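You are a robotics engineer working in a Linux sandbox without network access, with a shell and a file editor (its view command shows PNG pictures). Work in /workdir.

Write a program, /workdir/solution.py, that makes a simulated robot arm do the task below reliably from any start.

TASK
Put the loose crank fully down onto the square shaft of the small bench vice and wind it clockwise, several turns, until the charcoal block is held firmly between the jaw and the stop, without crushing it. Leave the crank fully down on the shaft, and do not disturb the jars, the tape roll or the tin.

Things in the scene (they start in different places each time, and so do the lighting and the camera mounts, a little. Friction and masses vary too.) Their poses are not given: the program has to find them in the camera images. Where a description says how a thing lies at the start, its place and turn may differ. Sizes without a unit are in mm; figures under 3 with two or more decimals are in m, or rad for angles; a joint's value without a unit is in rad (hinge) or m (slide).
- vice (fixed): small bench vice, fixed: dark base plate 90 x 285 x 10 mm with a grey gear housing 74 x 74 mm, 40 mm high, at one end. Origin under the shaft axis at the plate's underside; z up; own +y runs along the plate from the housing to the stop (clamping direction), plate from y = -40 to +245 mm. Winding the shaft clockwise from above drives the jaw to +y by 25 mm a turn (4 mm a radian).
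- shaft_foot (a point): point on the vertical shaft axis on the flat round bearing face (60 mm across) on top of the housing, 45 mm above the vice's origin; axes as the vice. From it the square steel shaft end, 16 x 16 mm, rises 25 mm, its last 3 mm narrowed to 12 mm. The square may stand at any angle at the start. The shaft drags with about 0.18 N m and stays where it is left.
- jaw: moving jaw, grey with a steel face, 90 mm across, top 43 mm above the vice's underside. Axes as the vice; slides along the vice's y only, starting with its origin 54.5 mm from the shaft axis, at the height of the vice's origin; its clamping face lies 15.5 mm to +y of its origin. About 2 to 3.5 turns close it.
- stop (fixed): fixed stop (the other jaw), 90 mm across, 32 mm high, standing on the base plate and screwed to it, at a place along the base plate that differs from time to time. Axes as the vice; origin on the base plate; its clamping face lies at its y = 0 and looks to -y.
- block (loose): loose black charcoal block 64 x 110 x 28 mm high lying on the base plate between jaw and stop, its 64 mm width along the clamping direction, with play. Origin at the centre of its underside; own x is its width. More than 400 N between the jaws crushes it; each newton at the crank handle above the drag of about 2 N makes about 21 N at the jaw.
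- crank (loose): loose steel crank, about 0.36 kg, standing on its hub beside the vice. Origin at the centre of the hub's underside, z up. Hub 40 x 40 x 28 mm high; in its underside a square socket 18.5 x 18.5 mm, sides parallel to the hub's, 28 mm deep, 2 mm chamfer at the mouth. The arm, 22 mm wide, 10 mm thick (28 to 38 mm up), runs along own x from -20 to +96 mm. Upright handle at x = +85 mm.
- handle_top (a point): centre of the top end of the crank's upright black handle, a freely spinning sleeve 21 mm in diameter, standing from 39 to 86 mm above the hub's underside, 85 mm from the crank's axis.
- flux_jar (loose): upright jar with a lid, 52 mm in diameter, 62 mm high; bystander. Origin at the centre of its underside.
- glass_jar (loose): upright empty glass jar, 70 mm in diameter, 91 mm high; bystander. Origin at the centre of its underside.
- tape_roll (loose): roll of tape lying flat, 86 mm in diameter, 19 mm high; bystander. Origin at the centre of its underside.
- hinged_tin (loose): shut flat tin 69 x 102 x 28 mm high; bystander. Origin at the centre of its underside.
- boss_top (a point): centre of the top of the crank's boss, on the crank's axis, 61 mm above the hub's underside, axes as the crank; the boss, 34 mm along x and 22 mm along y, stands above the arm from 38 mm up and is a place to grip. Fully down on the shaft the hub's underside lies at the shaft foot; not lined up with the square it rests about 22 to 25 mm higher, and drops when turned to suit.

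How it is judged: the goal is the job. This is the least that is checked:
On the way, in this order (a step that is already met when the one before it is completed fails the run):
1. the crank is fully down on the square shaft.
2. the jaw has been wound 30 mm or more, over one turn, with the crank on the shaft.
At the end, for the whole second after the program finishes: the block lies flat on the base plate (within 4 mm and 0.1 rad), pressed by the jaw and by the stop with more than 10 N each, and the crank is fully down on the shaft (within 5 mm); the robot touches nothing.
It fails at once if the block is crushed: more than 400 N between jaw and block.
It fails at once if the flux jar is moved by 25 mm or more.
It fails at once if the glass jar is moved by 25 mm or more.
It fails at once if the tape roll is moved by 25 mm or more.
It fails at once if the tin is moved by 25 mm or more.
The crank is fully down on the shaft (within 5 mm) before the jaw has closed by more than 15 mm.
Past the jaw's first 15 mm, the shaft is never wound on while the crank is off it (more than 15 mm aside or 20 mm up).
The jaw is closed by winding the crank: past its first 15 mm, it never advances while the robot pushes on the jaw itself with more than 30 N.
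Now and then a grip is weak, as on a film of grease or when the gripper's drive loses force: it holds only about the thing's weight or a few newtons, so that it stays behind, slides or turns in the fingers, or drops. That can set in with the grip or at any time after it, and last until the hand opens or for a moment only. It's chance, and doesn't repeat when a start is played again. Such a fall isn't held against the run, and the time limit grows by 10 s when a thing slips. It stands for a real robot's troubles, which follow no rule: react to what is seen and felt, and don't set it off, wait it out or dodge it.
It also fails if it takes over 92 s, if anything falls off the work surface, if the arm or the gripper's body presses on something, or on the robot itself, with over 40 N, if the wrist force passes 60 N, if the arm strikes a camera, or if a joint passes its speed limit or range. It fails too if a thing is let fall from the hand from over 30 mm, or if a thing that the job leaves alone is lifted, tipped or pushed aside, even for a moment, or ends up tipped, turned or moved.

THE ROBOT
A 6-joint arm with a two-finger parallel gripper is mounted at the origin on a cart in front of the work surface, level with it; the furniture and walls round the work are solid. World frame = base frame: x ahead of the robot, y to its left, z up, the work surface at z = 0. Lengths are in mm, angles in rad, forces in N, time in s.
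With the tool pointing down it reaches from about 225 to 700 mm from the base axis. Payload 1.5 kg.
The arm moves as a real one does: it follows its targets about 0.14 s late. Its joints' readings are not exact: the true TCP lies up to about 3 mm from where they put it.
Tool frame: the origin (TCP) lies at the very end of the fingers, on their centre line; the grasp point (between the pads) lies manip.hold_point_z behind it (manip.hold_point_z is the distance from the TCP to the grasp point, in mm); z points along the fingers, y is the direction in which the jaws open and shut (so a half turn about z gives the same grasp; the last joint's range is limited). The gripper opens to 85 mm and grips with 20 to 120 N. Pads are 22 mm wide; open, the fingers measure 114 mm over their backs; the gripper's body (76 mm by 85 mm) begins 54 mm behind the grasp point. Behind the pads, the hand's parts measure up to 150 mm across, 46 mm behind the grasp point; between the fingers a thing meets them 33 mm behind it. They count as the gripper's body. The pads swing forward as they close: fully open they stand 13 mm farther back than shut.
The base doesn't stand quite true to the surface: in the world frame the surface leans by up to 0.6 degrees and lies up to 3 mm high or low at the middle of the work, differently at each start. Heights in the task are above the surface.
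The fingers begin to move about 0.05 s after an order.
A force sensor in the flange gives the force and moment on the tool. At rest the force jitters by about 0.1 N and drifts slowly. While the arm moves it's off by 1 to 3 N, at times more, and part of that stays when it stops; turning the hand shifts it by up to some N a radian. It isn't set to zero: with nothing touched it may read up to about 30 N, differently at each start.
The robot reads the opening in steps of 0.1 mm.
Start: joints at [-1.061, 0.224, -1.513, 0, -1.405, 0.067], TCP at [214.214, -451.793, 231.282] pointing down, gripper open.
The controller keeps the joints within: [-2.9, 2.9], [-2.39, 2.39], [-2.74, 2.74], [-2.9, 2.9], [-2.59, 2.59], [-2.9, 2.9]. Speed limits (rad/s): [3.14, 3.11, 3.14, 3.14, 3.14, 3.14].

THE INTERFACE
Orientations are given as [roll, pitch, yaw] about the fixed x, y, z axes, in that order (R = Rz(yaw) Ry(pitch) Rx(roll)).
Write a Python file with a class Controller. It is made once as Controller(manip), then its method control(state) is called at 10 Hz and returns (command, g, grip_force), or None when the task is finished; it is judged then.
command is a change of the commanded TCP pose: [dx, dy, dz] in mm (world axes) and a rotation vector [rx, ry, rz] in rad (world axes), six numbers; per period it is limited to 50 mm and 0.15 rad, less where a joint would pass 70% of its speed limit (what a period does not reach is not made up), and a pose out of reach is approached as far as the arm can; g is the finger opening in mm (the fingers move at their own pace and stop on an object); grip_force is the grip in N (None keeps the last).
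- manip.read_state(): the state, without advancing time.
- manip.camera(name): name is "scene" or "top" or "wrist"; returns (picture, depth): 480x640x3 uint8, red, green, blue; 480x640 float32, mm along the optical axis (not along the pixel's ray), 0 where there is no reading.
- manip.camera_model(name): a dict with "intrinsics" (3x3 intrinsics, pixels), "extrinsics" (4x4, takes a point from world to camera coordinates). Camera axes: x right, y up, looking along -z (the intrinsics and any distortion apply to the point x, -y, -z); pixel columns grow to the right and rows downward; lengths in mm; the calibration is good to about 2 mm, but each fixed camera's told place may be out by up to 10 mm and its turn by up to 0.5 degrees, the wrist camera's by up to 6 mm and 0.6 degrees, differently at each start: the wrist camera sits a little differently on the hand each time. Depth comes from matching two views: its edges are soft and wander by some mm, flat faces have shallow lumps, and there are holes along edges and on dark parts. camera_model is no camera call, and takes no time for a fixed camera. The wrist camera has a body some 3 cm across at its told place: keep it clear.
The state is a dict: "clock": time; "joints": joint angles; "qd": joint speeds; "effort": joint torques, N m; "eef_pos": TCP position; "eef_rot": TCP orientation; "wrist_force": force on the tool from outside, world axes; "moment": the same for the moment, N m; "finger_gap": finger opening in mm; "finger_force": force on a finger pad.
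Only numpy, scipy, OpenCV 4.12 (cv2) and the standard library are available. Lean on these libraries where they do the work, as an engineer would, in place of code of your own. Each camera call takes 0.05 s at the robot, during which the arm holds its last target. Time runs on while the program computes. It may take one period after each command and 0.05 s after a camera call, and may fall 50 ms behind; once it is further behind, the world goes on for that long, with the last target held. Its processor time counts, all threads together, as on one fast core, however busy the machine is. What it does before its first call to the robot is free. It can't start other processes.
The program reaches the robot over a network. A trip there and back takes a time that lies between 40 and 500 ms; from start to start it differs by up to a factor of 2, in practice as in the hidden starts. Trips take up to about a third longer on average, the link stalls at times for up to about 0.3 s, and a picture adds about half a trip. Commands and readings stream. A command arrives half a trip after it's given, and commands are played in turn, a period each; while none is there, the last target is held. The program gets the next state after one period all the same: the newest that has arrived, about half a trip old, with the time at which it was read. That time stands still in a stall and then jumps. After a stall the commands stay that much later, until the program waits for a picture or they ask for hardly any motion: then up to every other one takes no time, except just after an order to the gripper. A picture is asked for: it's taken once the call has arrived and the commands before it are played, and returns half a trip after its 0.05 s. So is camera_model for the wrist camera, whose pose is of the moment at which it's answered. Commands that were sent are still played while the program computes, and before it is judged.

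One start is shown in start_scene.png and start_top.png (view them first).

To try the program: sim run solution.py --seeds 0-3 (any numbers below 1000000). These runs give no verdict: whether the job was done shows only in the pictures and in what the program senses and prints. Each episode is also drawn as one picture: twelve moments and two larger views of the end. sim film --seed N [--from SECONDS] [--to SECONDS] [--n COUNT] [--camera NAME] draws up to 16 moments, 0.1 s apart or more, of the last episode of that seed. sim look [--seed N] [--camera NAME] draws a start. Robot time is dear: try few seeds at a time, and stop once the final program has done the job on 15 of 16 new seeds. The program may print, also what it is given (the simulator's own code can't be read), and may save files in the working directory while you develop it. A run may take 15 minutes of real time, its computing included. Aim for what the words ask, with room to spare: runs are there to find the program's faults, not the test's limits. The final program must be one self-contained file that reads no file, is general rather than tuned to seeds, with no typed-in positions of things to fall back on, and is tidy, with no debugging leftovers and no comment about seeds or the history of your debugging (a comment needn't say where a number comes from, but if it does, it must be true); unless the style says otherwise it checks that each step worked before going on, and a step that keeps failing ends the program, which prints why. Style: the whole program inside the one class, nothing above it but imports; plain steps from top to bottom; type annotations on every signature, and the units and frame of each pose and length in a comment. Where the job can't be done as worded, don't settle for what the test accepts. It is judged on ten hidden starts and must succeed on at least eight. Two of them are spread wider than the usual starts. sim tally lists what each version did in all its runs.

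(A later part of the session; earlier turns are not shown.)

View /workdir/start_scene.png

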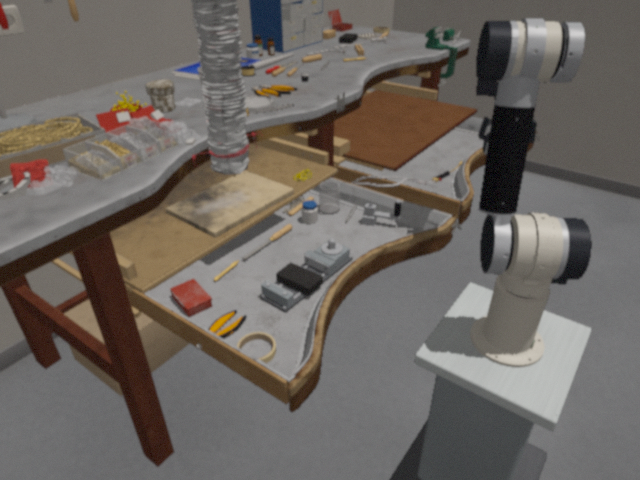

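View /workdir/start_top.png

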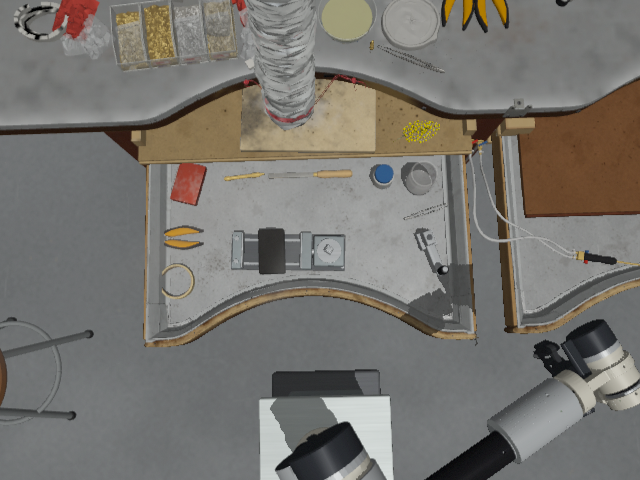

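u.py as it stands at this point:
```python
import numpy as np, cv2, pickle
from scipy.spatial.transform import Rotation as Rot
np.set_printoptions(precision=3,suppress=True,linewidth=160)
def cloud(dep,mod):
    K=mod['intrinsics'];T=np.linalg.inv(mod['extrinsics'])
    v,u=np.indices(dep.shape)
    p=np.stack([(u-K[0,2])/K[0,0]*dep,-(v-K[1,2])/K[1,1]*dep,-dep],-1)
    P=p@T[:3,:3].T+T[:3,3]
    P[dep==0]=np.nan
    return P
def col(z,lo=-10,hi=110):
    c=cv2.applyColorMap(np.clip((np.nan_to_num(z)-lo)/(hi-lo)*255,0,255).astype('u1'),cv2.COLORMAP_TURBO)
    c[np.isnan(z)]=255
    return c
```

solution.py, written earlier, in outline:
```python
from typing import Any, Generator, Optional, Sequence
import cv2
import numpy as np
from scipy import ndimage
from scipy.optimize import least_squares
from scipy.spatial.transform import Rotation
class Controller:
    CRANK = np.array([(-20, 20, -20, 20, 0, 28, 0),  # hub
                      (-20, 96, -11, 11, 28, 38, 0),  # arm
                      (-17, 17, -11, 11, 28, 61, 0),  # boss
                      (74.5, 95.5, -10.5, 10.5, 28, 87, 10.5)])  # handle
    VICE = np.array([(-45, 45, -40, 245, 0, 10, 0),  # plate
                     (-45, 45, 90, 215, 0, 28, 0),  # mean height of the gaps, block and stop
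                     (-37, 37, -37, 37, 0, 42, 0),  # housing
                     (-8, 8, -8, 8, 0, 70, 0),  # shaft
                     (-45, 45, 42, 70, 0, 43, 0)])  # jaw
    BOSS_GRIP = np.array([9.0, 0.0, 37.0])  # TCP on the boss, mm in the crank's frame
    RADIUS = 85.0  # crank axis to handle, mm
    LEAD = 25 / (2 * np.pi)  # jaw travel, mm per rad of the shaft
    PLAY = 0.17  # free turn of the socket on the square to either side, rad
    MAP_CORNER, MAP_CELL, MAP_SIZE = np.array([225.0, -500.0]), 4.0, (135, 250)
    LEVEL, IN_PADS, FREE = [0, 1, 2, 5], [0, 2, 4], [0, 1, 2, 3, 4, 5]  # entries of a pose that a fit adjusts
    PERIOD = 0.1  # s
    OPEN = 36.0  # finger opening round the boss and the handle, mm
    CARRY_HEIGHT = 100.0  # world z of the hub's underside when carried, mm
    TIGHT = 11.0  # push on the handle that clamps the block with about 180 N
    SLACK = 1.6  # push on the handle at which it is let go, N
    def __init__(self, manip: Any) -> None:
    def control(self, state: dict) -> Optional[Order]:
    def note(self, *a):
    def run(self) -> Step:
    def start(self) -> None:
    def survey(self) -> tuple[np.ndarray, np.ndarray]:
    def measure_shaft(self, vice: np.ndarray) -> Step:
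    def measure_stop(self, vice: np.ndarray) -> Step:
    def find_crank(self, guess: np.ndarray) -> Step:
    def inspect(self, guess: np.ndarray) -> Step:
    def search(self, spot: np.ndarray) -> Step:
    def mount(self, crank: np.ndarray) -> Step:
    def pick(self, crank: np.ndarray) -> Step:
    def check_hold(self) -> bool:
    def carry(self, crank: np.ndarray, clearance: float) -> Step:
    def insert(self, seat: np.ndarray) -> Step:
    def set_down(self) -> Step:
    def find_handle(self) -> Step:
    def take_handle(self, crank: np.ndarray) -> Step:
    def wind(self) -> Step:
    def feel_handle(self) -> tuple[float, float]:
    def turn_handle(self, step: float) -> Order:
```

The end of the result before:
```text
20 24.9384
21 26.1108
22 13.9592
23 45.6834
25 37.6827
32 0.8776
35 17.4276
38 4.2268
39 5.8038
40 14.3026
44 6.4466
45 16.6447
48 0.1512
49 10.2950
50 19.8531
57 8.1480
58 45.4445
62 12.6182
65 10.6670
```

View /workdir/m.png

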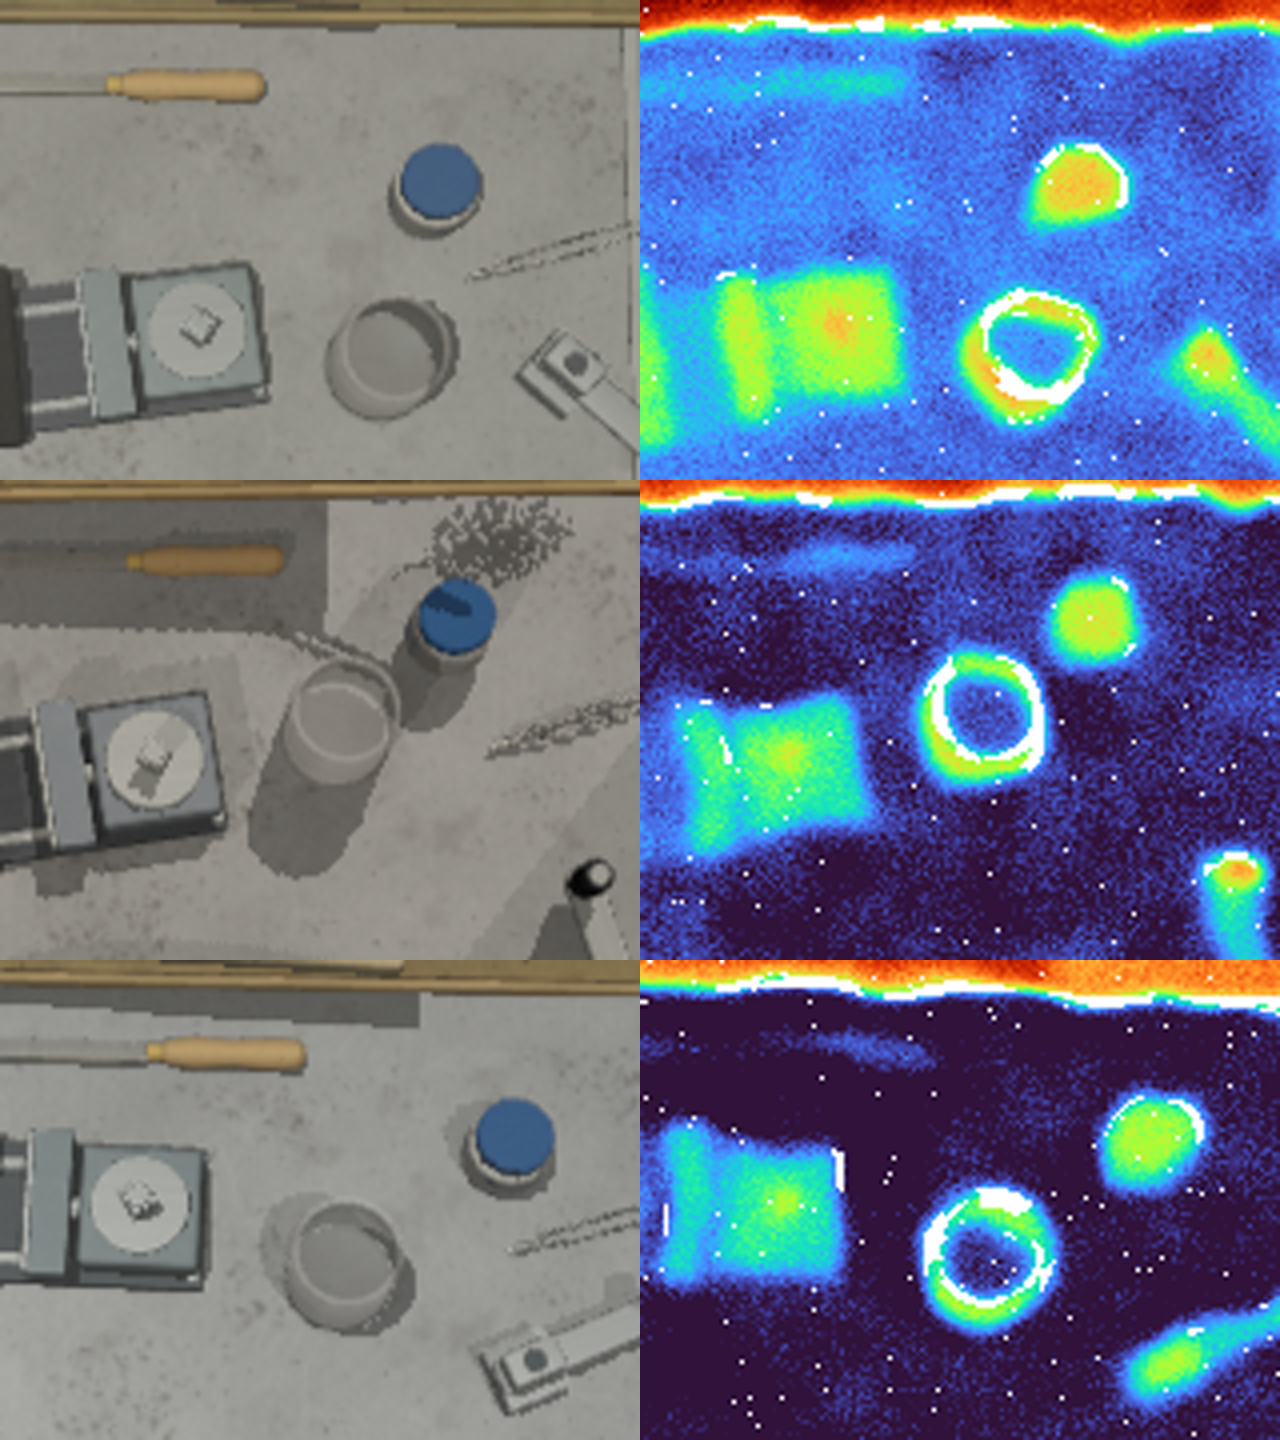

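```bash
cd /workdir; cat > off3.py <<'E'
from u import *
import glob,time,sys
from scipy import ndimage
from solution import Controller
K={v:k for k,v in (l.split() for l in open('keys.txt'))}
D=[(f[9:-4],pickle.load(open(f,'rb'))['top']) for f in sorted(glob.glob('data/top_*'))]
D+=[(f[7:-4],pickle.load(open(f,'rb'))['pics'][0][:3]) for f in sorted(glob.glob('data/r_*pkl')) if f[7:-4] not in dict(D)]
HUB=np.array([(-20,20,-20,20,0,28,0),(-20,40,-11,11,28,38,0),(-17,17,-11,11,28,61,0)])
out=[]
for k,(im,dep,mod) in D:
    c=Controller(None);P=c.cloud(dep,mod);floor=np.median(P[abs(P[...,2])<25,2]);P[...,2]-=floor
    c.heights=c.height_map(P[P[...,2]<130]);g=im.max(2);ref=np.median(g[abs(P[...,2])<5]);s=f'{k:8} {K.get(k,""):3} ref {ref}'
    cam=np.linalg.inv(mod['extrinsics'])[:3,3];R=c.cloud(np.ones_like(dep),mod)
    for thr,boxes in ((.4,HUB),(.3,HUB),(.3,c.CRANK)):
        rays=R[g<thr*ref];sp=cam+(rays-cam)*((floor+70-cam[2])/(rays[:,2:]-cam[2]))
        tb=ndimage.distance_transform_edt(np.isinf(c.height_map(sp)))*4
        r=c.match(boxes,14,np.clip(tb-6,0,15),85);b=sorted(c.found);alt=[q for q in b if np.hypot(q[1]-r[0],q[2]-r[1])>24 or np.cos(q[6]-r[5])<.5][0]
        s+=f' | {r[0]:.0f} {r[1]:.0f} {r[5]:5.2f} {b[0][0]**.5:.1f} {alt[0]**.5:.1f}'
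        if thr==.3 and boxes is HUB: rr=r
    def px(p):
        q=mod['extrinsics']@np.r_[p,1];Kk=mod['intrinsics'];return int(Kk[0,2]-Kk[0,0]*q[0]/q[2]),int(Kk[1,2]+Kk[0,0]*q[1]/q[2])
    u,v=px(c.to_world(rr,[85,0,75+floor]));s+=f' min {g[v-6:v+7,u-6:u+7].min()/ref:.2f}'
    print(s)
    I=im[...,::-1].copy();I[g<.3*ref]=(255,0,255);cv2.line(I,px(c.to_world(rr,[0,0,61+floor])),px(c.to_world(rr,[65,0,80+floor])),(0,0,255));out.append(I[135:355,270:500])
out+=[out[0]*0]*(-len(out)%8)
cv2.imwrite('m.png',np.vstack([np.hstack(out[i:i+8]) for i in range(0,len(out),8)]))
E
OMP_NUM_THREADS=1 python3 off3.py
```

View /workdir/m.png

```text
0.1512   48  ref 159.0 | 501 -128 -0.26 10.2 12.7 | 501 -128 -0.26 10.2 12.7 | 505 -132 -0.13 10.2 18.9 min 0.04
0.2411       ref 172.0 | 489 -292  1.83 10.8 13.2 | 489 -292  1.83 10.8 14.7 | 489 -296  1.83 10.8 18.5 min 0.05
0.8776   32  ref 155.0 | 625 -140 -2.75 10.0 14.2 | 621 -144 -2.88 10.0 14.4 | 629 -144 -2.88 10.5 17.1 min 0.03
1.7566       ref 148.0 | 537 -108 -2.88 10.6 15.0 | 537 -108 -2.88 10.6 15.0 | 537 -104 -2.75 8.5 19.2 min 0.05
10.2950  49  ref 137.0 | 609 -148 -3.14 10.2 13.8 | 609 -148 -3.14 10.2 16.6 | 609 -148 -3.01 8.9 19.4 min 0.26
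10.6670  65  ref 151.0 | 489 -168 -1.83 10.5 15.0 | 489 -168 -1.83 10.5 15.0 | 489 -168 -1.83 9.3 18.9 min 0.08
11.7049      ref 141.0 | 501 -248  2.36 12.2 14.2 | 501 -248  2.36 12.2 14.2 | 497 -252  2.23 10.1 19.3 min 0.06
11.8237      ref 158.0 | 457 -216  0.26 9.2 18.0 | 457 -216  0.26 9.2 18.4 | 457 -212  0.13 9.9 19.8 min 0.25
12.6182  62  ref 156.0 | 493 168 -1.96 14.9 15.0 | 493 168 -1.96 14.9 16.5 | 553 40 -3.14 18.7 19.3 min 0.17
13.9592  22  ref 172.0 | 601 96 -3.14 11.6 12.7 | 437 -284 -2.36 12.7 13.4 | 617 100 -3.01 18.8 19.0 min 0.03
14.3026  40  ref 151.0 | 493 -232 -1.05 9.4 13.3 | 493 -232 -1.05 9.4 15.3 | 497 -232 -1.18 10.0 19.8 min 0.25
16.6447  45  ref 134.0 | 537 -252 -1.18 10.3 12.7 | 537 -252 -1.18 10.3 14.6 | 537 -252 -1.31 18.4 19.3 min 0.12
17.4276  35  ref 149.0 | 521 -272 -2.36 9.4 18.0 | 521 -272 -2.36 17.7 18.6 | 261 -400 -1.70 18.8 19.3 min 0.30
19.8531  50  ref 148.0 | 465 240 -1.57 14.2 14.9 | 465 240 -1.70 15.1 15.2 | 229 -412 -1.70 19.7 19.9 min 0.17
2.5354       ref 169.0 | 517 -68 -1.57 9.2 12.0 | 517 -68 -1.57 9.4 13.3 | 513 -68 -1.44 9.1 18.4 min 0.05
23.2443      ref 161.0 | 529 -244 -2.49 12.3 14.9 | 585 264 -3.01 15.5 16.4 | 473 -296  0.79 14.5 18.9 min 0.27
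24.9384  20  ref 134.0 | 641 112 -3.14 14.7 15.7 | 585 108 -0.52 16.0 16.1 | 373 204  2.09 18.4 18.8 min 0.19
25.6288      ref 146.0 | 461 -120 -1.31 12.2 12.4 | 461 -120 -1.31 12.2 12.4 | 461 -116 -1.31 11.0 14.9 min 0.02
26.1108  21  ref 151.0 | 477 -176  2.88 11.4 13.3 | 477 -176  2.88 11.4 18.3 | 469 -176  2.75 19.1 19.7 min 0.17
32.4470      ref 151.0 | 453 -164 -1.57 9.5 12.8 | 525 224  1.70 15.3 16.3 | 453 -164 -1.44 18.3 18.8 min 0.30
37.6827  25  ref 144.0 | 513 -156 -1.05 8.2 15.7 | 513 -156 -1.05 17.1 17.9 | 513 -160 -1.05 17.9 19.7 min 0.31
4.2268   38  ref 147.0 | 469 -296 -3.14 14.2 14.4 | 469 -296 -3.14 14.2 17.2 | 465 -296 -3.14 14.5 19.7 min 0.22
4.9882       ref 156.0 | 457 -272 -2.62 10.4 14.8 | 457 -272 -2.62 10.4 15.1 | 461 -272 -2.62 13.2 19.0 min 0.07
45.4445  58  ref 131.0 | 537 -148 -0.39 9.1 16.0 | 537 -148 -0.39 17.5 18.5 | 537 -144 -0.52 17.4 19.3 min 0.34
45.6834  23  ref 129.0 | 553 -88 -2.09 11.5 12.5 | 553 -88 -2.09 11.5 15.1 | 549 -88 -1.83 10.8 19.7 min 0.08
5.2521       ref 164.0 | 521 -256  0.00 9.0 12.3 | 521 -256  0.00 9.0 12.3 | 525 -256  0.13 10.1 15.3 min 0.02
5.8038   39  ref 166.0 | 457 -296  1.57 11.4 14.9 | 457 -296  1.57 11.4 14.9 | 461 -296  1.70 10.9 18.9 min 0.05
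5.9718       ref 174.0 | 485 -136 -0.79 10.5 13.3 | 485 -136 -0.79 10.5 14.0 | 485 -140 -0.79 10.2 18.6 min 0.06
6.4466   44  ref 140.0 | 421 -284  0.26 10.2 14.4 | 421 -284  0.26 10.2 14.8 | 425 -284  0.26 11.2 19.3 min 0.04
8.1480   57  ref 143.0 | 445 -272 -0.79 9.4 14.7 | 445 -272 -0.79 9.4 16.8 | 445 -272 -0.92 16.8 19.4 min 0.04
9.4441       ref 152.0 | 457 -212  0.00 9.2 15.0 | 457 -212  0.00 9.2 15.0 | 457 -212  0.00 8.8 19.5 min 0.05
12.1326      ref 156.0 | 481 -172  0.26 10.3 13.9 | 481 -172  0.26 10.3 14.4 | 485 -172  0.13 10.4 19.1 min 0.06
13.3492      ref 148.0 | 649 184 -3.14 14.0 14.2 | 525 -292  0.52 14.2 15.0 | 521 -292  0.52 13.5 19.3 min 0.05
14.0339      ref 153.0 | 489 -128 -2.49 10.6 15.6 | 489 -128 -2.49 10.6 18.6 | 485 -132 -2.49 9.8 19.7 min 0.29
4.6737       ref 173.0 | 409 -288  0.92 10.7 16.1 | 409 -288  0.92 18.4 19.0 | 409 -292  0.92 18.5 19.4 min 0.34
5.5085       ref 149.0 | 593 -108  2.88 10.1 11.2 | 593 -108  2.88 10.1 18.2 | 593 -108  2.88 9.0 19.4 min 0.21
8.9418       ref 166.0 | 497 -132 -0.79 10.8 11.5 | 497 -132 -0.79 10.8 11.5 | 497 -132 -0.79 9.8 18.1 min 0.05
9.7816       ref 143.0 | 513 -212 -2.09 9.5 13.7 | 513 -212 -2.23 9.8 17.8 | 513 -216 -2.23 10.9 18.8 min 0.27
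```

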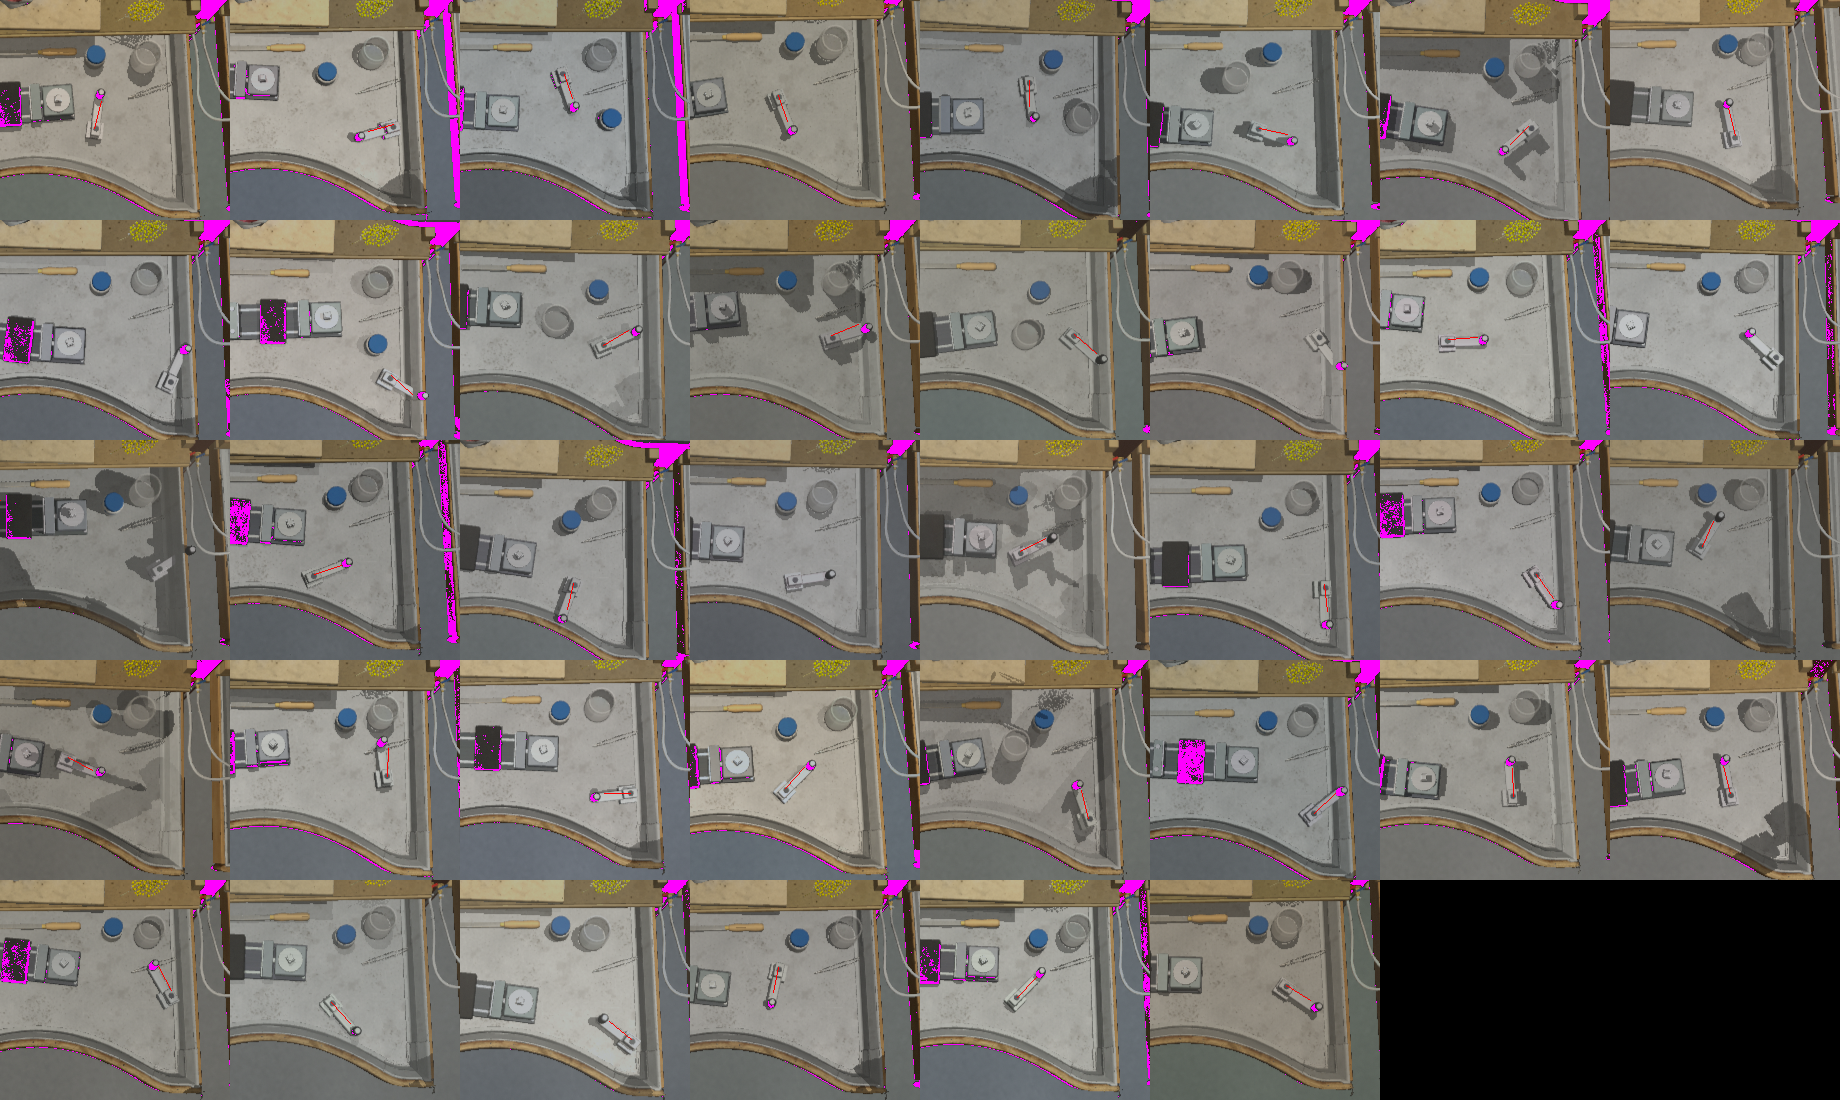

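```bash
cd /workdir; cat > off3.py <<'E'
from u import *
import glob,time,sys
from scipy import ndimage
from solution import Controller
K={v:k for k,v in (l.split() for l in open('keys.txt'))}
D=[(f[9:-4],pickle.load(open(f,'rb'))['top']) for f in sorted(glob.glob('data/top_*'))]
D+=[(f[7:-4],pickle.load(open(f,'rb'))['pics'][0][:3]) for f in sorted(glob.glob('data/r_*pkl')) if f[7:-4] not in dict(D)]
HUB=np.array([(-20,20,-20,20,0,28,0),(-20,40,-11,11,28,38,0),(-17,17,-11,11,28,61,0)])
out=[]
def rep(c,r):
    b=sorted(c.found);alt=[q for q in b if np.hypot(q[1]-r[0],q[2]-r[1])>24 or np.cos(q[6]-r[5])<.5][0]
    return f' | {r[0]:.0f} {r[1]:4.0f} {r[5]:5.2f} {b[0][0]**.5:4.1f} {alt[0]**.5:.1f} ({alt[1]:.0f} {alt[2]:4.0f})'
for k,(im,dep,mod) in D:
    c=Controller(None);P=c.cloud(dep,mod);floor=np.median(P[abs(P[...,2])<25,2]);P[...,2]-=floor
    c.heights=c.height_map(P[P[...,2]<130]);g=im.max(2);ref=np.median(g[abs(P[...,2])<5]);s=f'{k:8} {K.get(k,""):3}'
    cam=np.linalg.inv(mod['extrinsics'])[:3,3];R=c.cloud(np.ones_like(dep),mod)
    rays=R[g<.43*ref];sp=cam+(rays-cam)*((floor+70-cam[2])/(rays[:,2:]-cam[2]))
    black=np.isfinite(c.height_map(sp))
    v=c.match(c.VICE,25,np.clip(ndimage.distance_transform_edt(~black)*4-25,0,12),145j);s+=rep(c,v)
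    cells=np.dstack([np.moveaxis(np.indices(c.MAP_SIZE),0,-1)*4+c.MAP_CORNER,np.zeros(c.MAP_SIZE)]);own=c.to_own(v,cells)
    on=(abs(own[...,0])<58)&(abs(own[...,1]-102)<148);c.heights[on]=0
    black&=~on&(ndimage.maximum_filter(c.heights,5)>50)
    tb=np.clip(ndimage.distance_transform_edt(~black)*4-6,0,12)
    for boxes,m in ((HUB,14),(HUB,10)):
        r=c.match(boxes,m,tb,85);s+=rep(c,r)
        if m==14: rr=r
    def px(p):
        q=mod['extrinsics']@np.r_[p,1];Kk=mod['intrinsics'];return int(Kk[0,2]-Kk[0,0]*q[0]/q[2]),int(Kk[1,2]+Kk[0,0]*q[1]/q[2])
    print(s)
    I=im[...,::-1].copy();I[g<.43*ref]=(255,0,255);cv2.line(I,px(c.to_world(rr,[0,0,61+floor])),px(c.to_world(rr,[65,0,80+floor])),(0,0,255));out.append(I[135:355,270:500])
out+=[out[0]*0]*(-len(out)%8)
cv2.imwrite('m.png',np.vstack([np.hstack(out[i:i+8]) for i in range(0,len(out),8)]))
E
OMP_NUM_THREADS=1 python3 off3.py
```

View /workdir/m.png

```text
0.1512   48  | 573  -40  0.00 10.5 13.9 (573  156) | 501 -128 -0.26 10.2 15.2 (589 -144) | 501 -128 -0.26  9.9 16.2 (589 -144)
0.2411       | 617   24  0.00 10.4 12.6 (617  204) | 489 -292  1.83 10.8 13.7 (485 -280) | 489 -292  1.83 10.3 12.8 (485 -280)
0.8776   32  | 541    8  0.00 11.4 13.1 (541  160) | 625 -140 -2.75 10.0 14.2 (553 -168) | 621 -144 -2.88 10.1 14.7 (557 -168)
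1.7566       | 549   60  0.13 11.3 14.0 (521  252) | 537 -108 -2.88 10.6 15.5 (529 -108) | 537 -108 -2.88 10.7 15.4 (529 -108)
10.2950  49  | 529    0  0.00 10.3 13.8 (529  188) | 609 -148 -3.14 10.2 15.9 (601 -148) | 609 -148 -3.14 10.0 15.9 (601 -148)
10.6670  65  | 501  -12 -0.13 11.5 14.2 (509  184) | 489 -168 -1.83 10.5 15.5 (489 -172) | 489 -164 -1.83 10.7 15.5 (489 -172)
11.7049      | 509  -12 -0.13 10.7 13.4 (529  144) | 501 -248  2.36 12.2 16.4 (497 -248) | 497 -248  2.36 12.1 16.1 (497 -248)
11.8237      | 537  -76 -0.13  9.2 11.4 (561  104) | 457 -216  0.26  9.2 16.1 (461 -216) | 457 -216  0.26  9.2 16.2 (461 -216)
12.6182  62  | 509  -64  0.00 11.3 13.7 (509   56) | 653  348  0.79 16.4 16.5 (409 -296) | 413 -300 -0.52 15.3 16.1 (657  352)
13.9592  22  | 581 -128  0.00 11.0 14.2 (581   36) | 437 -284 -2.36 12.7 12.8 (433 -288) | 433 -288 -2.23 11.2 12.9 (433 -288)
14.3026  40  | 589    4  0.00 10.5 14.6 (589  192) | 493 -232 -1.05  9.4 15.6 (497 -236) | 493 -232 -1.05  9.4 15.4 (497 -236)
16.6447  45  | 617   12  0.13 10.6 13.6 (597  168) | 537 -252 -1.18 10.3 16.1 (541 -256) | 537 -252 -1.18 10.3 16.2 (541 -256)
17.4276  35  | 541  -44  0.13  9.7 13.5 (517  144) | 521 -272 -2.36  9.4 14.2 (521 -272) | 521 -272 -2.36  9.0 15.1 (521 -272)
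19.8531  50  | 517   24  0.13 11.1 14.2 (493  216) | 517 -300 -2.62 17.2 17.9 (373 -136) | 513 -304 -2.62 15.5 16.5 (513 -304)
2.5354       | 597   32 -0.13  9.7 13.6 (621  212) | 517  -68 -1.57  9.2 11.9 (525 -152) | 517  -68 -1.57  9.0 12.3 (525 -152)
23.2443      | 545   56 -0.13 10.6 13.2 (565  236) | 529 -244 -2.49 12.3 16.4 (477 -292) | 529 -244 -2.49 12.9 14.0 (473 -296)
24.9384  20  | 613  -96  0.00  9.9 14.2 (613   92) | 473 -296 -0.92 17.4 17.6 (389  160) | 473 -296 -0.92 15.5 17.0 (501  400)
25.6288      | 585  -60 -0.13 11.6 14.4 (621   88) | 461 -120 -1.31 12.2 15.5 (465 -120) | 461 -116 -1.31 12.9 15.8 (465 -120)
26.1108  21  | 545  -40 -0.13 11.5 14.2 (565  116) | 477 -176  2.88 11.4 15.9 (473 -180) | 477 -176  2.88 11.5 15.9 (473 -180)
32.4470      | 545    8  0.00 10.4 14.9 (549  200) | 453 -164 -1.57  9.5 14.9 (453 -164) | 453 -164 -1.57  9.6 15.1 (453 -172)
37.6827  25  | 549  -60  0.00  9.1 13.8 (549  124) | 513 -156 -1.05  8.2 15.4 (517 -160) | 513 -156 -1.05  8.2 15.6 (517 -160)
4.2268   38  | 529  -72  0.00  9.0 12.7 (525  100) | 469 -296 -3.14 14.2 17.0 (689  336) | 469 -296 -3.14 12.7 17.3 (689  340)
4.9882       | 613  -44  0.00 11.2 14.3 (613  148) | 457 -272 -2.62 10.4 14.8 (457 -272) | 457 -272 -2.62 10.6 15.6 (457 -272)
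45.4445  58  | 537  -36 -0.13  8.5 11.4 (561  140) | 537 -148 -0.39  9.1 16.2 (549 -152) | 537 -144 -0.52  8.9 16.3 (541 -148)
45.6834  23  | 565   20 -0.13 10.5 14.4 (589  212) | 553  -88 -2.09 11.5 16.3 (549  -88) | 553  -88 -2.09 11.4 16.3 (549  -88)
5.2521       | 597   20  0.00 11.4 14.3 (581  172) | 521 -256  0.00  9.0 13.6 (521 -256) | 521 -256  0.00  8.9 13.9 (521 -256)
5.8038   39  | 565  -88 -0.13 11.6 15.2 (589  108) | 457 -296  1.57 11.4 15.2 (461 -288) | 461 -296  1.83 10.6 14.3 (461 -292)
5.9718       | 557  -20  0.00  8.4 11.9 (557  152) | 485 -136 -0.79 10.5 11.2 (641 -148) | 485 -136 -0.92 10.7 12.2 (641 -148)
6.4466   44  | 577   -4  0.13 10.8 14.8 (553  196) | 421 -284  0.26 10.2 16.4 (505 -268) | 421 -284  0.26  9.8 16.5 (429 -284)
8.1480   57  | 569 -104 -0.13  9.7 12.9 (593   76) | 445 -272 -0.79  9.4 15.6 (449 -268) | 445 -272 -0.79  9.4 16.2 (449 -268)
9.4441       | 513    4 -0.13 12.3 15.0 (537  192) | 457 -212  0.00  9.2 12.0 (457 -212) | 457 -212  0.00  8.9 12.4 (457 -212)
12.1326      | 533  -20  0.13 10.1 13.7 (509  160) | 481 -172  0.26 10.3 16.3 (489 -172) | 481 -172  0.26 10.2 16.3 (489 -172)
13.3492      | 601  -32 -0.13 11.8 14.6 (617   88) | 525 -292  0.52 14.2 14.8 (593 -256) | 525 -292  0.52 12.9 15.1 (517 -284)
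14.0339      | 605  -28  0.00 12.0 16.2 (581  -32) | 489 -128 -2.49 10.6 16.3 (425 -184) | 489 -128 -2.49 10.5 15.5 (425 -184)
4.6737       | 505  -32 -0.13  9.7 11.9 (529  148) | 409 -288  0.92 10.7 12.8 (413 -280) | 409 -292  1.05 10.5 12.4 (413 -284)
5.5085       | 557   60 -0.13 11.1 14.0 (581  244) | 593 -108  2.88 10.1 11.2 (585 -104) | 593 -108  2.88 10.0 11.4 (585 -104)
8.9418       | 593  -48  0.00  8.2 11.1 (593  128) | 497 -132 -0.79 10.8 14.5 (649 -184) | 497 -132 -0.79 10.9 15.8 (649 -184)
9.7816       | 561   24  0.00 11.5 15.0 (561  216) | 513 -212 -2.09  9.5 15.4 (509 -216) | 513 -212 -2.09  9.7 15.6 (509 -220)
```

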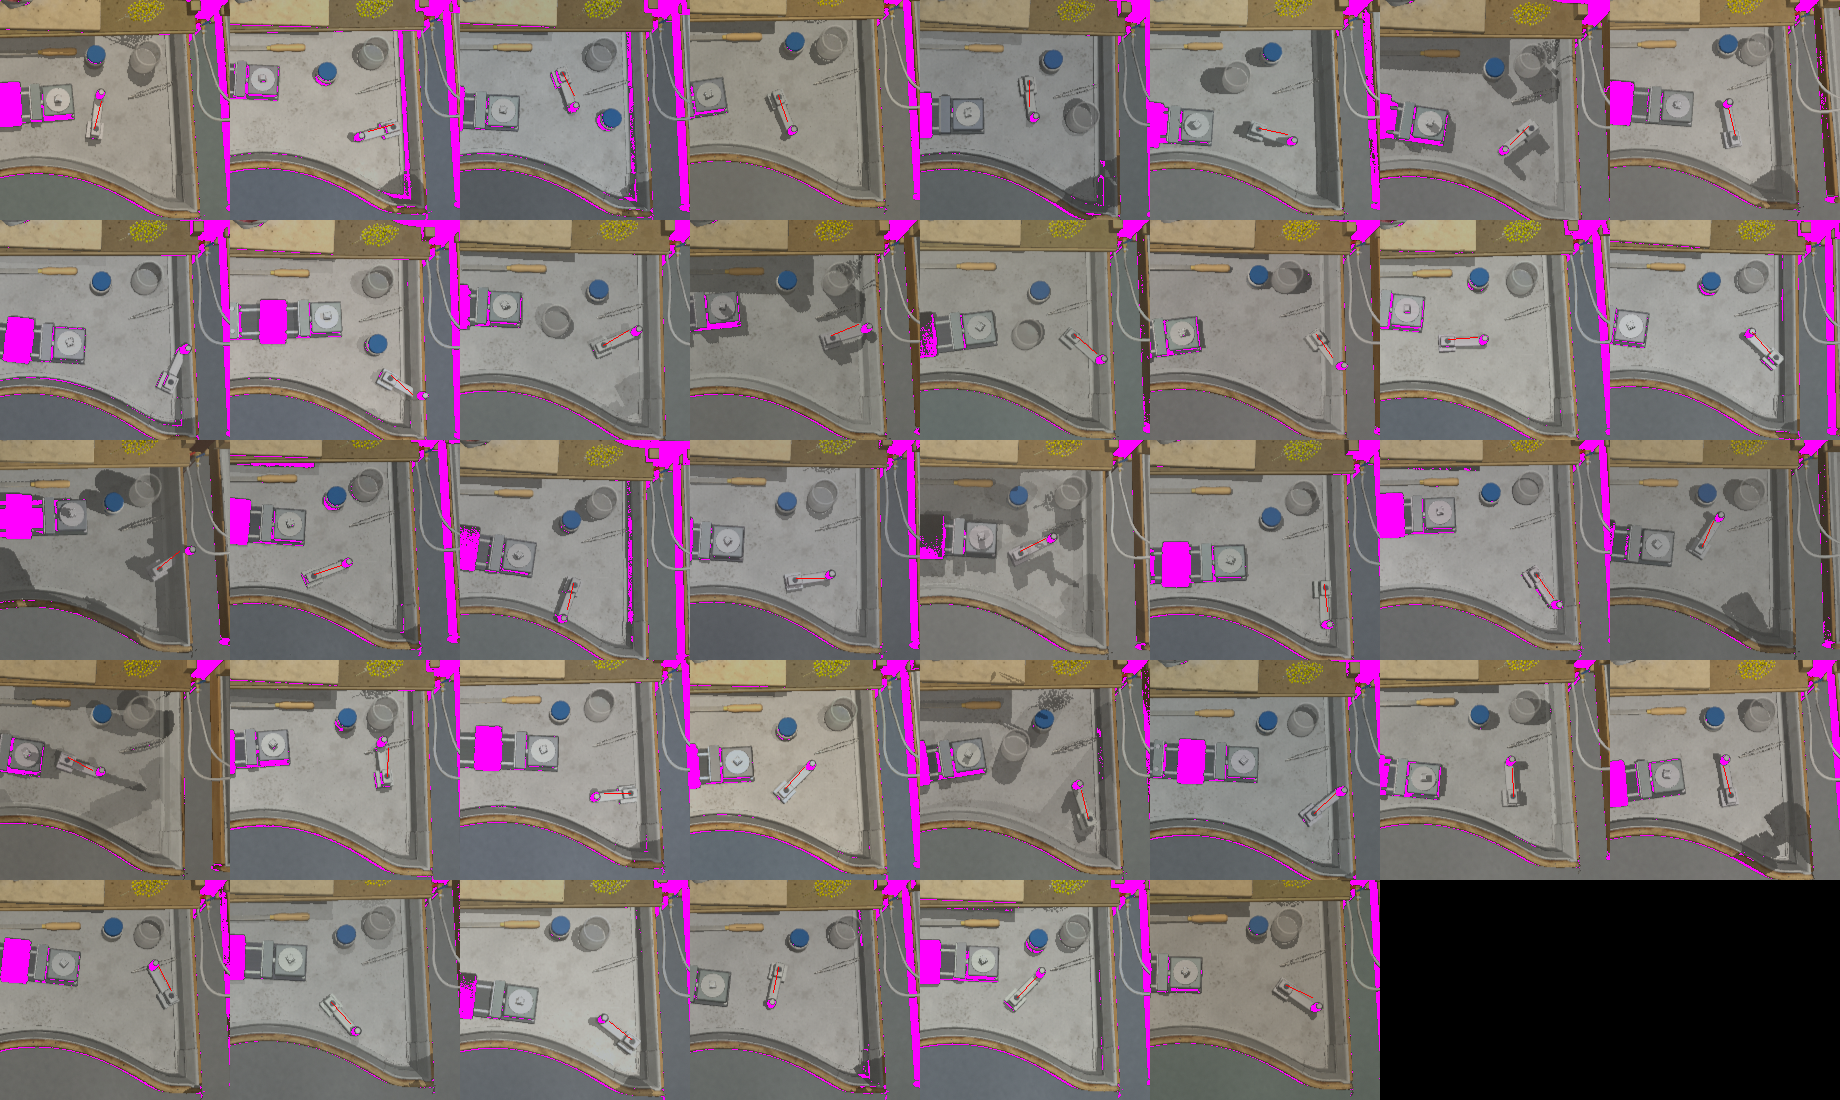

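```bash
cd /workdir; cat > off4.py <<'E'
from u import *
import glob,time,sys
from scipy import ndimage
from solution import Controller
class C(Controller):
    def dist(self,boxes,own):
        self.CRANK,k=boxes,self.CRANK;r=self.distance(own);self.CRANK=k;return r
    def template(self,boxes,rest,margin):
        r=np.abs(boxes[:,:4]).max()+25
        xs=np.arange(-r,r,4.);g=np.stack(np.meshgrid(xs,xs,np.arange(0,90,2.)+rest[2]*(rest[3]==0 and rest[4]==0),indexing='ij'),-1)
        ins=self.dist(boxes,self.to_own(rest,g.reshape(-1,3))).reshape(g.shape[:3])<0.5
        top=np.where(ins,g[...,2],0).max(2)
        low=ndimage.minimum_filter(top,3);high=np.maximum(ndimage.maximum_filter(top,3),g[0,0,0,2])
        use=ndimage.distance_transform_edt(top==0)*4<=margin
        use&=(np.indices(use.shape).sum(0)%2==0)
        return np.c_[g[:,:,0,:2][use],low[use],high[use]]
    def match2(self,H,T,cap,black=None,part=0,step=1):
        T=T[::step]
        a=T[np.argmax(T[:,2]-0.01*np.hypot(T[:,0],T[:,1])-100*(np.hypot(T[:,0],T[:,1])>self.ar))]
        cells=np.argwhere((H>a[2]-cap/1.5)&(H<a[3]+cap));pad=70
        Hp=np.pad(H,pad,constant_values=-np.inf);W=Hp.shape[1];flat=(cells+pad)@[W,1];F=Hp.ravel();out=[]
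        if black is not None:B=np.pad(black,pad,mode='edge').ravel()
        lo,hi=T[:,2].astype('f4'),T[:,3].astype('f4')
        for yaw in np.linspace(-np.pi,np.pi,48,endpoint=False):
            z=(np.r_[T[:,0]+1j*T[:,1],part]-(a[0]+1j*a[1]))*np.exp(1j*yaw)/4;o=np.round(z.real).astype(int)*W+np.round(z.imag).astype(int)
            h=F[flat[:,None]+o[:-1]]
            cost=np.where(np.isinf(h),cap/self.un,np.clip(np.maximum(lo-h,h-hi),0,cap)).mean(1)
            if black is not None:cost+=B[flat+o[-1]]
            i=cost.argmin();q=-(a[0]+1j*a[1])*np.exp(1j*yaw)
            out.append((cost[i],*(self.MAP_CORNER+4*cells[i]+[q.real,q.imag]),0,0,0,yaw))
        self.found=out;self.n=(len(cells),len(T));return np.array(min(out)[1:])
def rep(c,r):
    b=sorted(c.found);alt=([q for q in b if np.hypot(q[1]-r[0],q[2]-r[1])>24 or np.cos(q[6]-r[5])<.5]+[b[0]])[0]
    return f' | {r[0]:.0f} {r[1]:4.0f} {r[5]:5.2f} {b[0][0]:4.1f} {alt[0]:4.1f} ({alt[1]:.0f} {alt[2]:4.0f})'
if __name__=='__main__':
  K={v:k for k,v in (l.split() for l in open('keys.txt'))}
  D=[(f[9:-4],pickle.load(open(f,'rb'))['top']) for f in sorted(glob.glob('data/top_*'))]
  D+=[(f[7:-4],pickle.load(open(f,'rb'))['pics'][0][:3]) for f in sorted(glob.glob('data/r_*pkl')) if f[7:-4] not in dict(D)]
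  c=C(None);c.ar=10;c.un=2
  TV=c.template(c.VICE,np.zeros(6),20);k=(TV[:,1]>75)&(TV[:,3]>5);TV[k,2]=np.minimum(TV[k,2],10);TV[k,3]=42
  TC=c.template(c.CRANK,np.zeros(6),16)
  for k,(im,dep,mod) in D:
    P=c.cloud(dep,mod);floor=np.median(P[abs(P[...,2])<25,2]);P[...,2]-=floor
    H=c.height_map(P[P[...,2]<130]);g=im.max(2);ref=np.median(g[abs(P[...,2])<5]);s=f'{k:8} {K.get(k,""):3}'
    cam=np.linalg.inv(mod['extrinsics'])[:3,3];R=c.cloud(np.ones_like(dep),mod)
    rays=R[g<.43*ref];sp=cam+(rays-cam)*((floor+70-cam[2])/(rays[:,2:]-cam[2]))
    black=np.isfinite(c.height_map(sp));t=time.time()
    v=c.match2(H,TV,20,np.clip(ndimage.distance_transform_edt(~black)*4-25,0,12)/4,145j,3);s+=rep(c,v)+f' {time.time()-t:.2f}';t=time.time()
    cells=np.dstack([np.moveaxis(np.indices(c.MAP_SIZE),0,-1)*4+c.MAP_CORNER,np.zeros(c.MAP_SIZE)]);own=c.to_own(v,cells)
    on=(abs(own[...,0])<58)&(abs(own[...,1]-102)<148);H[on]=0
    black&=~on&(ndimage.maximum_filter(H,5)>50)
    tb=np.clip(ndimage.distance_transform_edt(~black)*4-6,0,12)/4
    for cap in (20,30):
        r=c.match2(H,TC,cap,tb,85);s+=rep(c,r)
    print(s,c.n,round(time.time()-t,2))
E
OMP_NUM_THREADS=1 python3 off4.py
```

```text
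0.1512   48  | 583  -42  0.00  3.3  6.1 (508 -127) 0.24 | 498 -131 -0.13  3.6  7.0 (684 -145) | 498 -131 -0.13  3.9  8.6 (576 -141) (3578, 273) 1.02
0.2411       | 611   22  0.00  3.0  6.5 (682  409) 0.31 | 492 -295  1.83  4.3  7.5 (486 -284) | 492 -295  1.83  4.5  8.9 (470 -221) (3819, 273) 1.26
0.8776   32  | 539   10  0.00  2.9  6.6 (739  342) 0.18 | 628 -137 -2.75  4.3  5.9 (557 -167) | 628 -137 -2.75  4.7  7.1 (557 -167) (3545, 273) 1.11
1.7566       | 547   58  0.13  3.1  6.6 (543  418) 0.34 | 536 -105 -2.75  3.7  7.4 (614 -339) | 536 -105 -2.75  3.8  8.8 (462 -135) (4122, 273) 1.27
10.2950  49  | 527    2  0.00  3.1  6.2 (638  412) 0.22 | 608 -145 -3.01  3.8  7.7 (530 -163) | 608 -145 -3.01  4.0  8.3 (534 -163) (3713, 273) 0.97
10.6670  65  | 503  -10 -0.13  3.1  6.8 (722  417) 0.14 | 490 -165 -1.83  4.2  7.4 (594 -128) | 490 -165 -1.83  4.6  9.4 (472 -251) (3449, 273) 0.9
11.7049      | 507  -10 -0.13  2.8  6.7 (503  -17) 0.22 | 500 -248  2.36  4.0  8.1 (406 -343) | 500 -248  2.36  4.3  9.3 (446 -188) (3821, 273) 0.95
11.8237      | 539  -78 -0.13  3.0  6.3 (606  420) 0.28 | 458 -219  0.26  3.8  7.7 (542 -339) | 458 -219  0.26  4.0  8.6 (536 -197) (3840, 273) 0.89
12.6182  62  | 507  -62  0.00  3.1  7.0 (653 -153) 0.26 | 406 -296 -0.52  6.5  7.7 (622 -347) | 406 -296 -0.52  8.3 10.1 (580 -345) (3880, 273) 1.04
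13.9592  22  | 583 -126  0.00  2.9  6.0 (528 -247) 0.21 | 441 -281 -2.36  5.9  7.2 (437 -283) | 441 -281 -2.36  7.5  9.3 (437 -287) (3787, 273) 1.16
14.3026  40  | 587    2  0.00  3.6  7.0 (635 -234) 0.38 | 486 -228 -1.05  3.7  7.5 (600 -352) | 486 -228 -1.05  4.2  9.2 (496 -236) (4275, 273) 1.05
16.6447  45  | 623   14  0.13  2.7  7.2 (751  193) 0.20 | 534 -245 -1.18  5.3  8.3 (390 -351) | 534 -245 -1.18  6.5 10.0 (544 -256) (3643, 273) 0.87
17.4276  35  | 539  -46  0.13  2.9  6.4 (606  416) 0.17 | 525 -265 -2.36  4.8  7.5 (552 -345) | 525 -265 -2.36  5.8  9.5 (552 -345) (3661, 273) 0.82
19.8531  50  | 519   22  0.13  2.9  6.9 (358  401) 0.23 | 517 -301 -2.49  6.8  6.9 (362 -351) | 517 -301 -2.49  8.8  9.0 (358 -347) (4000, 273) 0.96
2.5354       | 595   26 -0.13  2.9  6.1 (520  -75) 0.25 | 518  -65 -1.57  3.3  5.0 (528 -151) | 518  -65 -1.57  3.7  6.0 (528 -151) (4032, 273) 0.94
23.2443      | 543   54 -0.13  3.2  6.4 (543  414) 0.12 | 533 -241 -2.49  4.8  5.0 (477 -295) | 533 -241 -2.49  5.7  5.8 (477 -295) (3423, 273) 0.84
24.9384  20  | 615  -98  0.00  3.1  7.9 (721  -53) 0.27 | 404  395  3.01  7.3  7.3 (470 -300) | 470 -292 -1.05  9.2  9.3 (412  391) (3676, 273) 1.01
25.6288      | 587  -62  0.00  3.0  5.7 (650 -177) 0.12 | 462 -121 -1.31  4.3  6.6 (480 -187) | 462 -121 -1.31  4.6  7.9 (480 -187) (3404, 273) 0.88
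26.1108  21  | 543  -38 -0.13  3.1  6.2 (542  -49) 0.20 | 480 -181  2.75  5.7  8.1 (438 -335) | 480 -181  2.75  6.8  9.7 (477 -183) (3746, 273) 1.29
32.4470      | 547    2  0.00  2.9  7.2 (675  421) 0.24 | 450 -161 -1.44  4.3  7.7 (618 -347) | 450 -161 -1.44  4.7  9.3 (468 -255) (3832, 273) 1.05
37.6827  25  | 547  -62  0.00  3.3  5.9 (547  -58) 0.37 | 510 -156 -1.05  4.0  7.9 (516 -163) | 510 -156 -1.05  4.3  9.3 (516 -163) (4178, 273) 1.22
4.2268   38  | 531  -78  0.00  3.0  6.3 (626 -177) 0.22 | 468 -297 -3.14  5.9  7.5 (654  413) | 468 -297 -3.14  7.0 10.1 (654  413) (3654, 273) 1.06
4.9882       | 615  -42  0.00  3.0  6.6 (619  -50) 0.21 | 457 -269 -2.62  4.6  7.7 (502 -347) | 457 -269 -2.62  5.2  9.6 (450 -271) (3589, 273) 1.09
45.4445  58  | 539  -38 -0.13  2.6  7.2 (374  401) 0.22 | 530 -147 -0.39  3.6  7.2 (672 -244) | 530 -147 -0.39  4.0  8.3 (608 -184) (3672, 273) 1.03
45.6834  23  | 563   18 -0.13  2.5  5.8 (563   11) 0.26 | 550  -85 -1.83  4.8  7.7 (532 -167) | 550  -85 -1.83  5.3  8.5 (532 -167) (3583, 273) 1.06
5.2521       | 599   18  0.00  3.0  6.5 (662 -152) 0.26 | 522 -259  0.13  4.3  5.9 (604 -245) | 522 -259  0.13  4.6  7.0 (604 -245) (3830, 273) 1.26
5.8038   39  | 571  -86  0.00  3.0  5.9 (662 -141) 0.15 | 460 -299  1.70  4.5  7.5 (465 -285) | 460 -299  1.70  5.0  8.7 (450 -217) (3567, 273) 1.15
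5.9718       | 559  -22  0.00  2.6  5.9 (563  -26) 0.25 | 482 -136 -0.79  3.9  7.6 (586 -347) | 482 -136 -0.79  4.3  9.0 (548 -204) (3767, 273) 1.32
6.4466   44  | 579    2  0.13  3.0  5.9 (580   -3) 0.18 | 426 -283  0.26  4.8  7.9 (504 -269) | 426 -283  0.26  5.4  8.4 (504 -269) (3402, 273) 1.03
8.1480   57  | 571  -98 -0.13  2.9  6.3 (658 -161) 0.18 | 442 -268 -0.92  5.2  7.9 (596 -349) | 442 -268 -0.92  6.3 10.1 (434 -271) (3600, 273) 1.27
9.4441       | 515    2 -0.13  3.4  6.0 (634  409) 0.23 | 454 -211  0.00  3.8  7.4 (456 -213) | 454 -211  0.00  4.2  9.0 (536 -209) (3671, 273) 1.15
12.1326      | 531  -22  0.13  2.6  5.6 (531  -26) 0.21 | 482 -175  0.13  3.4  7.5 (660 -141) | 482 -175  0.13  3.6  8.1 (564 -161) (3663, 273) 1.16
13.3492      | 603  -34 -0.13  3.1  6.5 (663  406) 0.16 | 521 -295  0.52  5.0  7.5 (386 -331) | 521 -295  0.52  5.8  9.5 (600 -261) (3546, 273) 1.01
14.0339      | 599  -30  0.00  3.2  6.9 (454  413) 0.16 | 489 -129 -2.49  4.1  7.6 (421 -191) | 489 -129 -2.49  4.5  8.4 (421 -191) (3685, 273) 1.13
4.6737       | 503  -34 -0.13  2.9  6.7 (490  409) 0.25 | 405 -295  0.92  4.3  7.6 (410 -281) | 405 -295  0.92  4.8  8.5 (461 -229) (3778, 273) 1.1
5.5085       | 559   58 -0.13  3.2  6.4 (489  421) 0.14 | 592 -105  2.88  3.7  7.2 (582 -104) | 592 -105  2.88  3.8  8.5 (578 -104) (3457, 273) 1.05
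8.9418       | 595  -54  0.00  2.7  5.9 (591  -57) 0.33 | 494 -128 -0.79  3.8  6.6 (644 -181) | 494 -128 -0.79  4.2  8.0 (644 -181) (3804, 273) 1.02
9.7816       | 559   26  0.00  3.1  6.4 (386  417) 0.22 | 513 -209 -2.09  4.5  7.6 (350 -335) | 513 -209 -2.09  4.8  9.6 (465 -283) (3838, 273) 1.0
```

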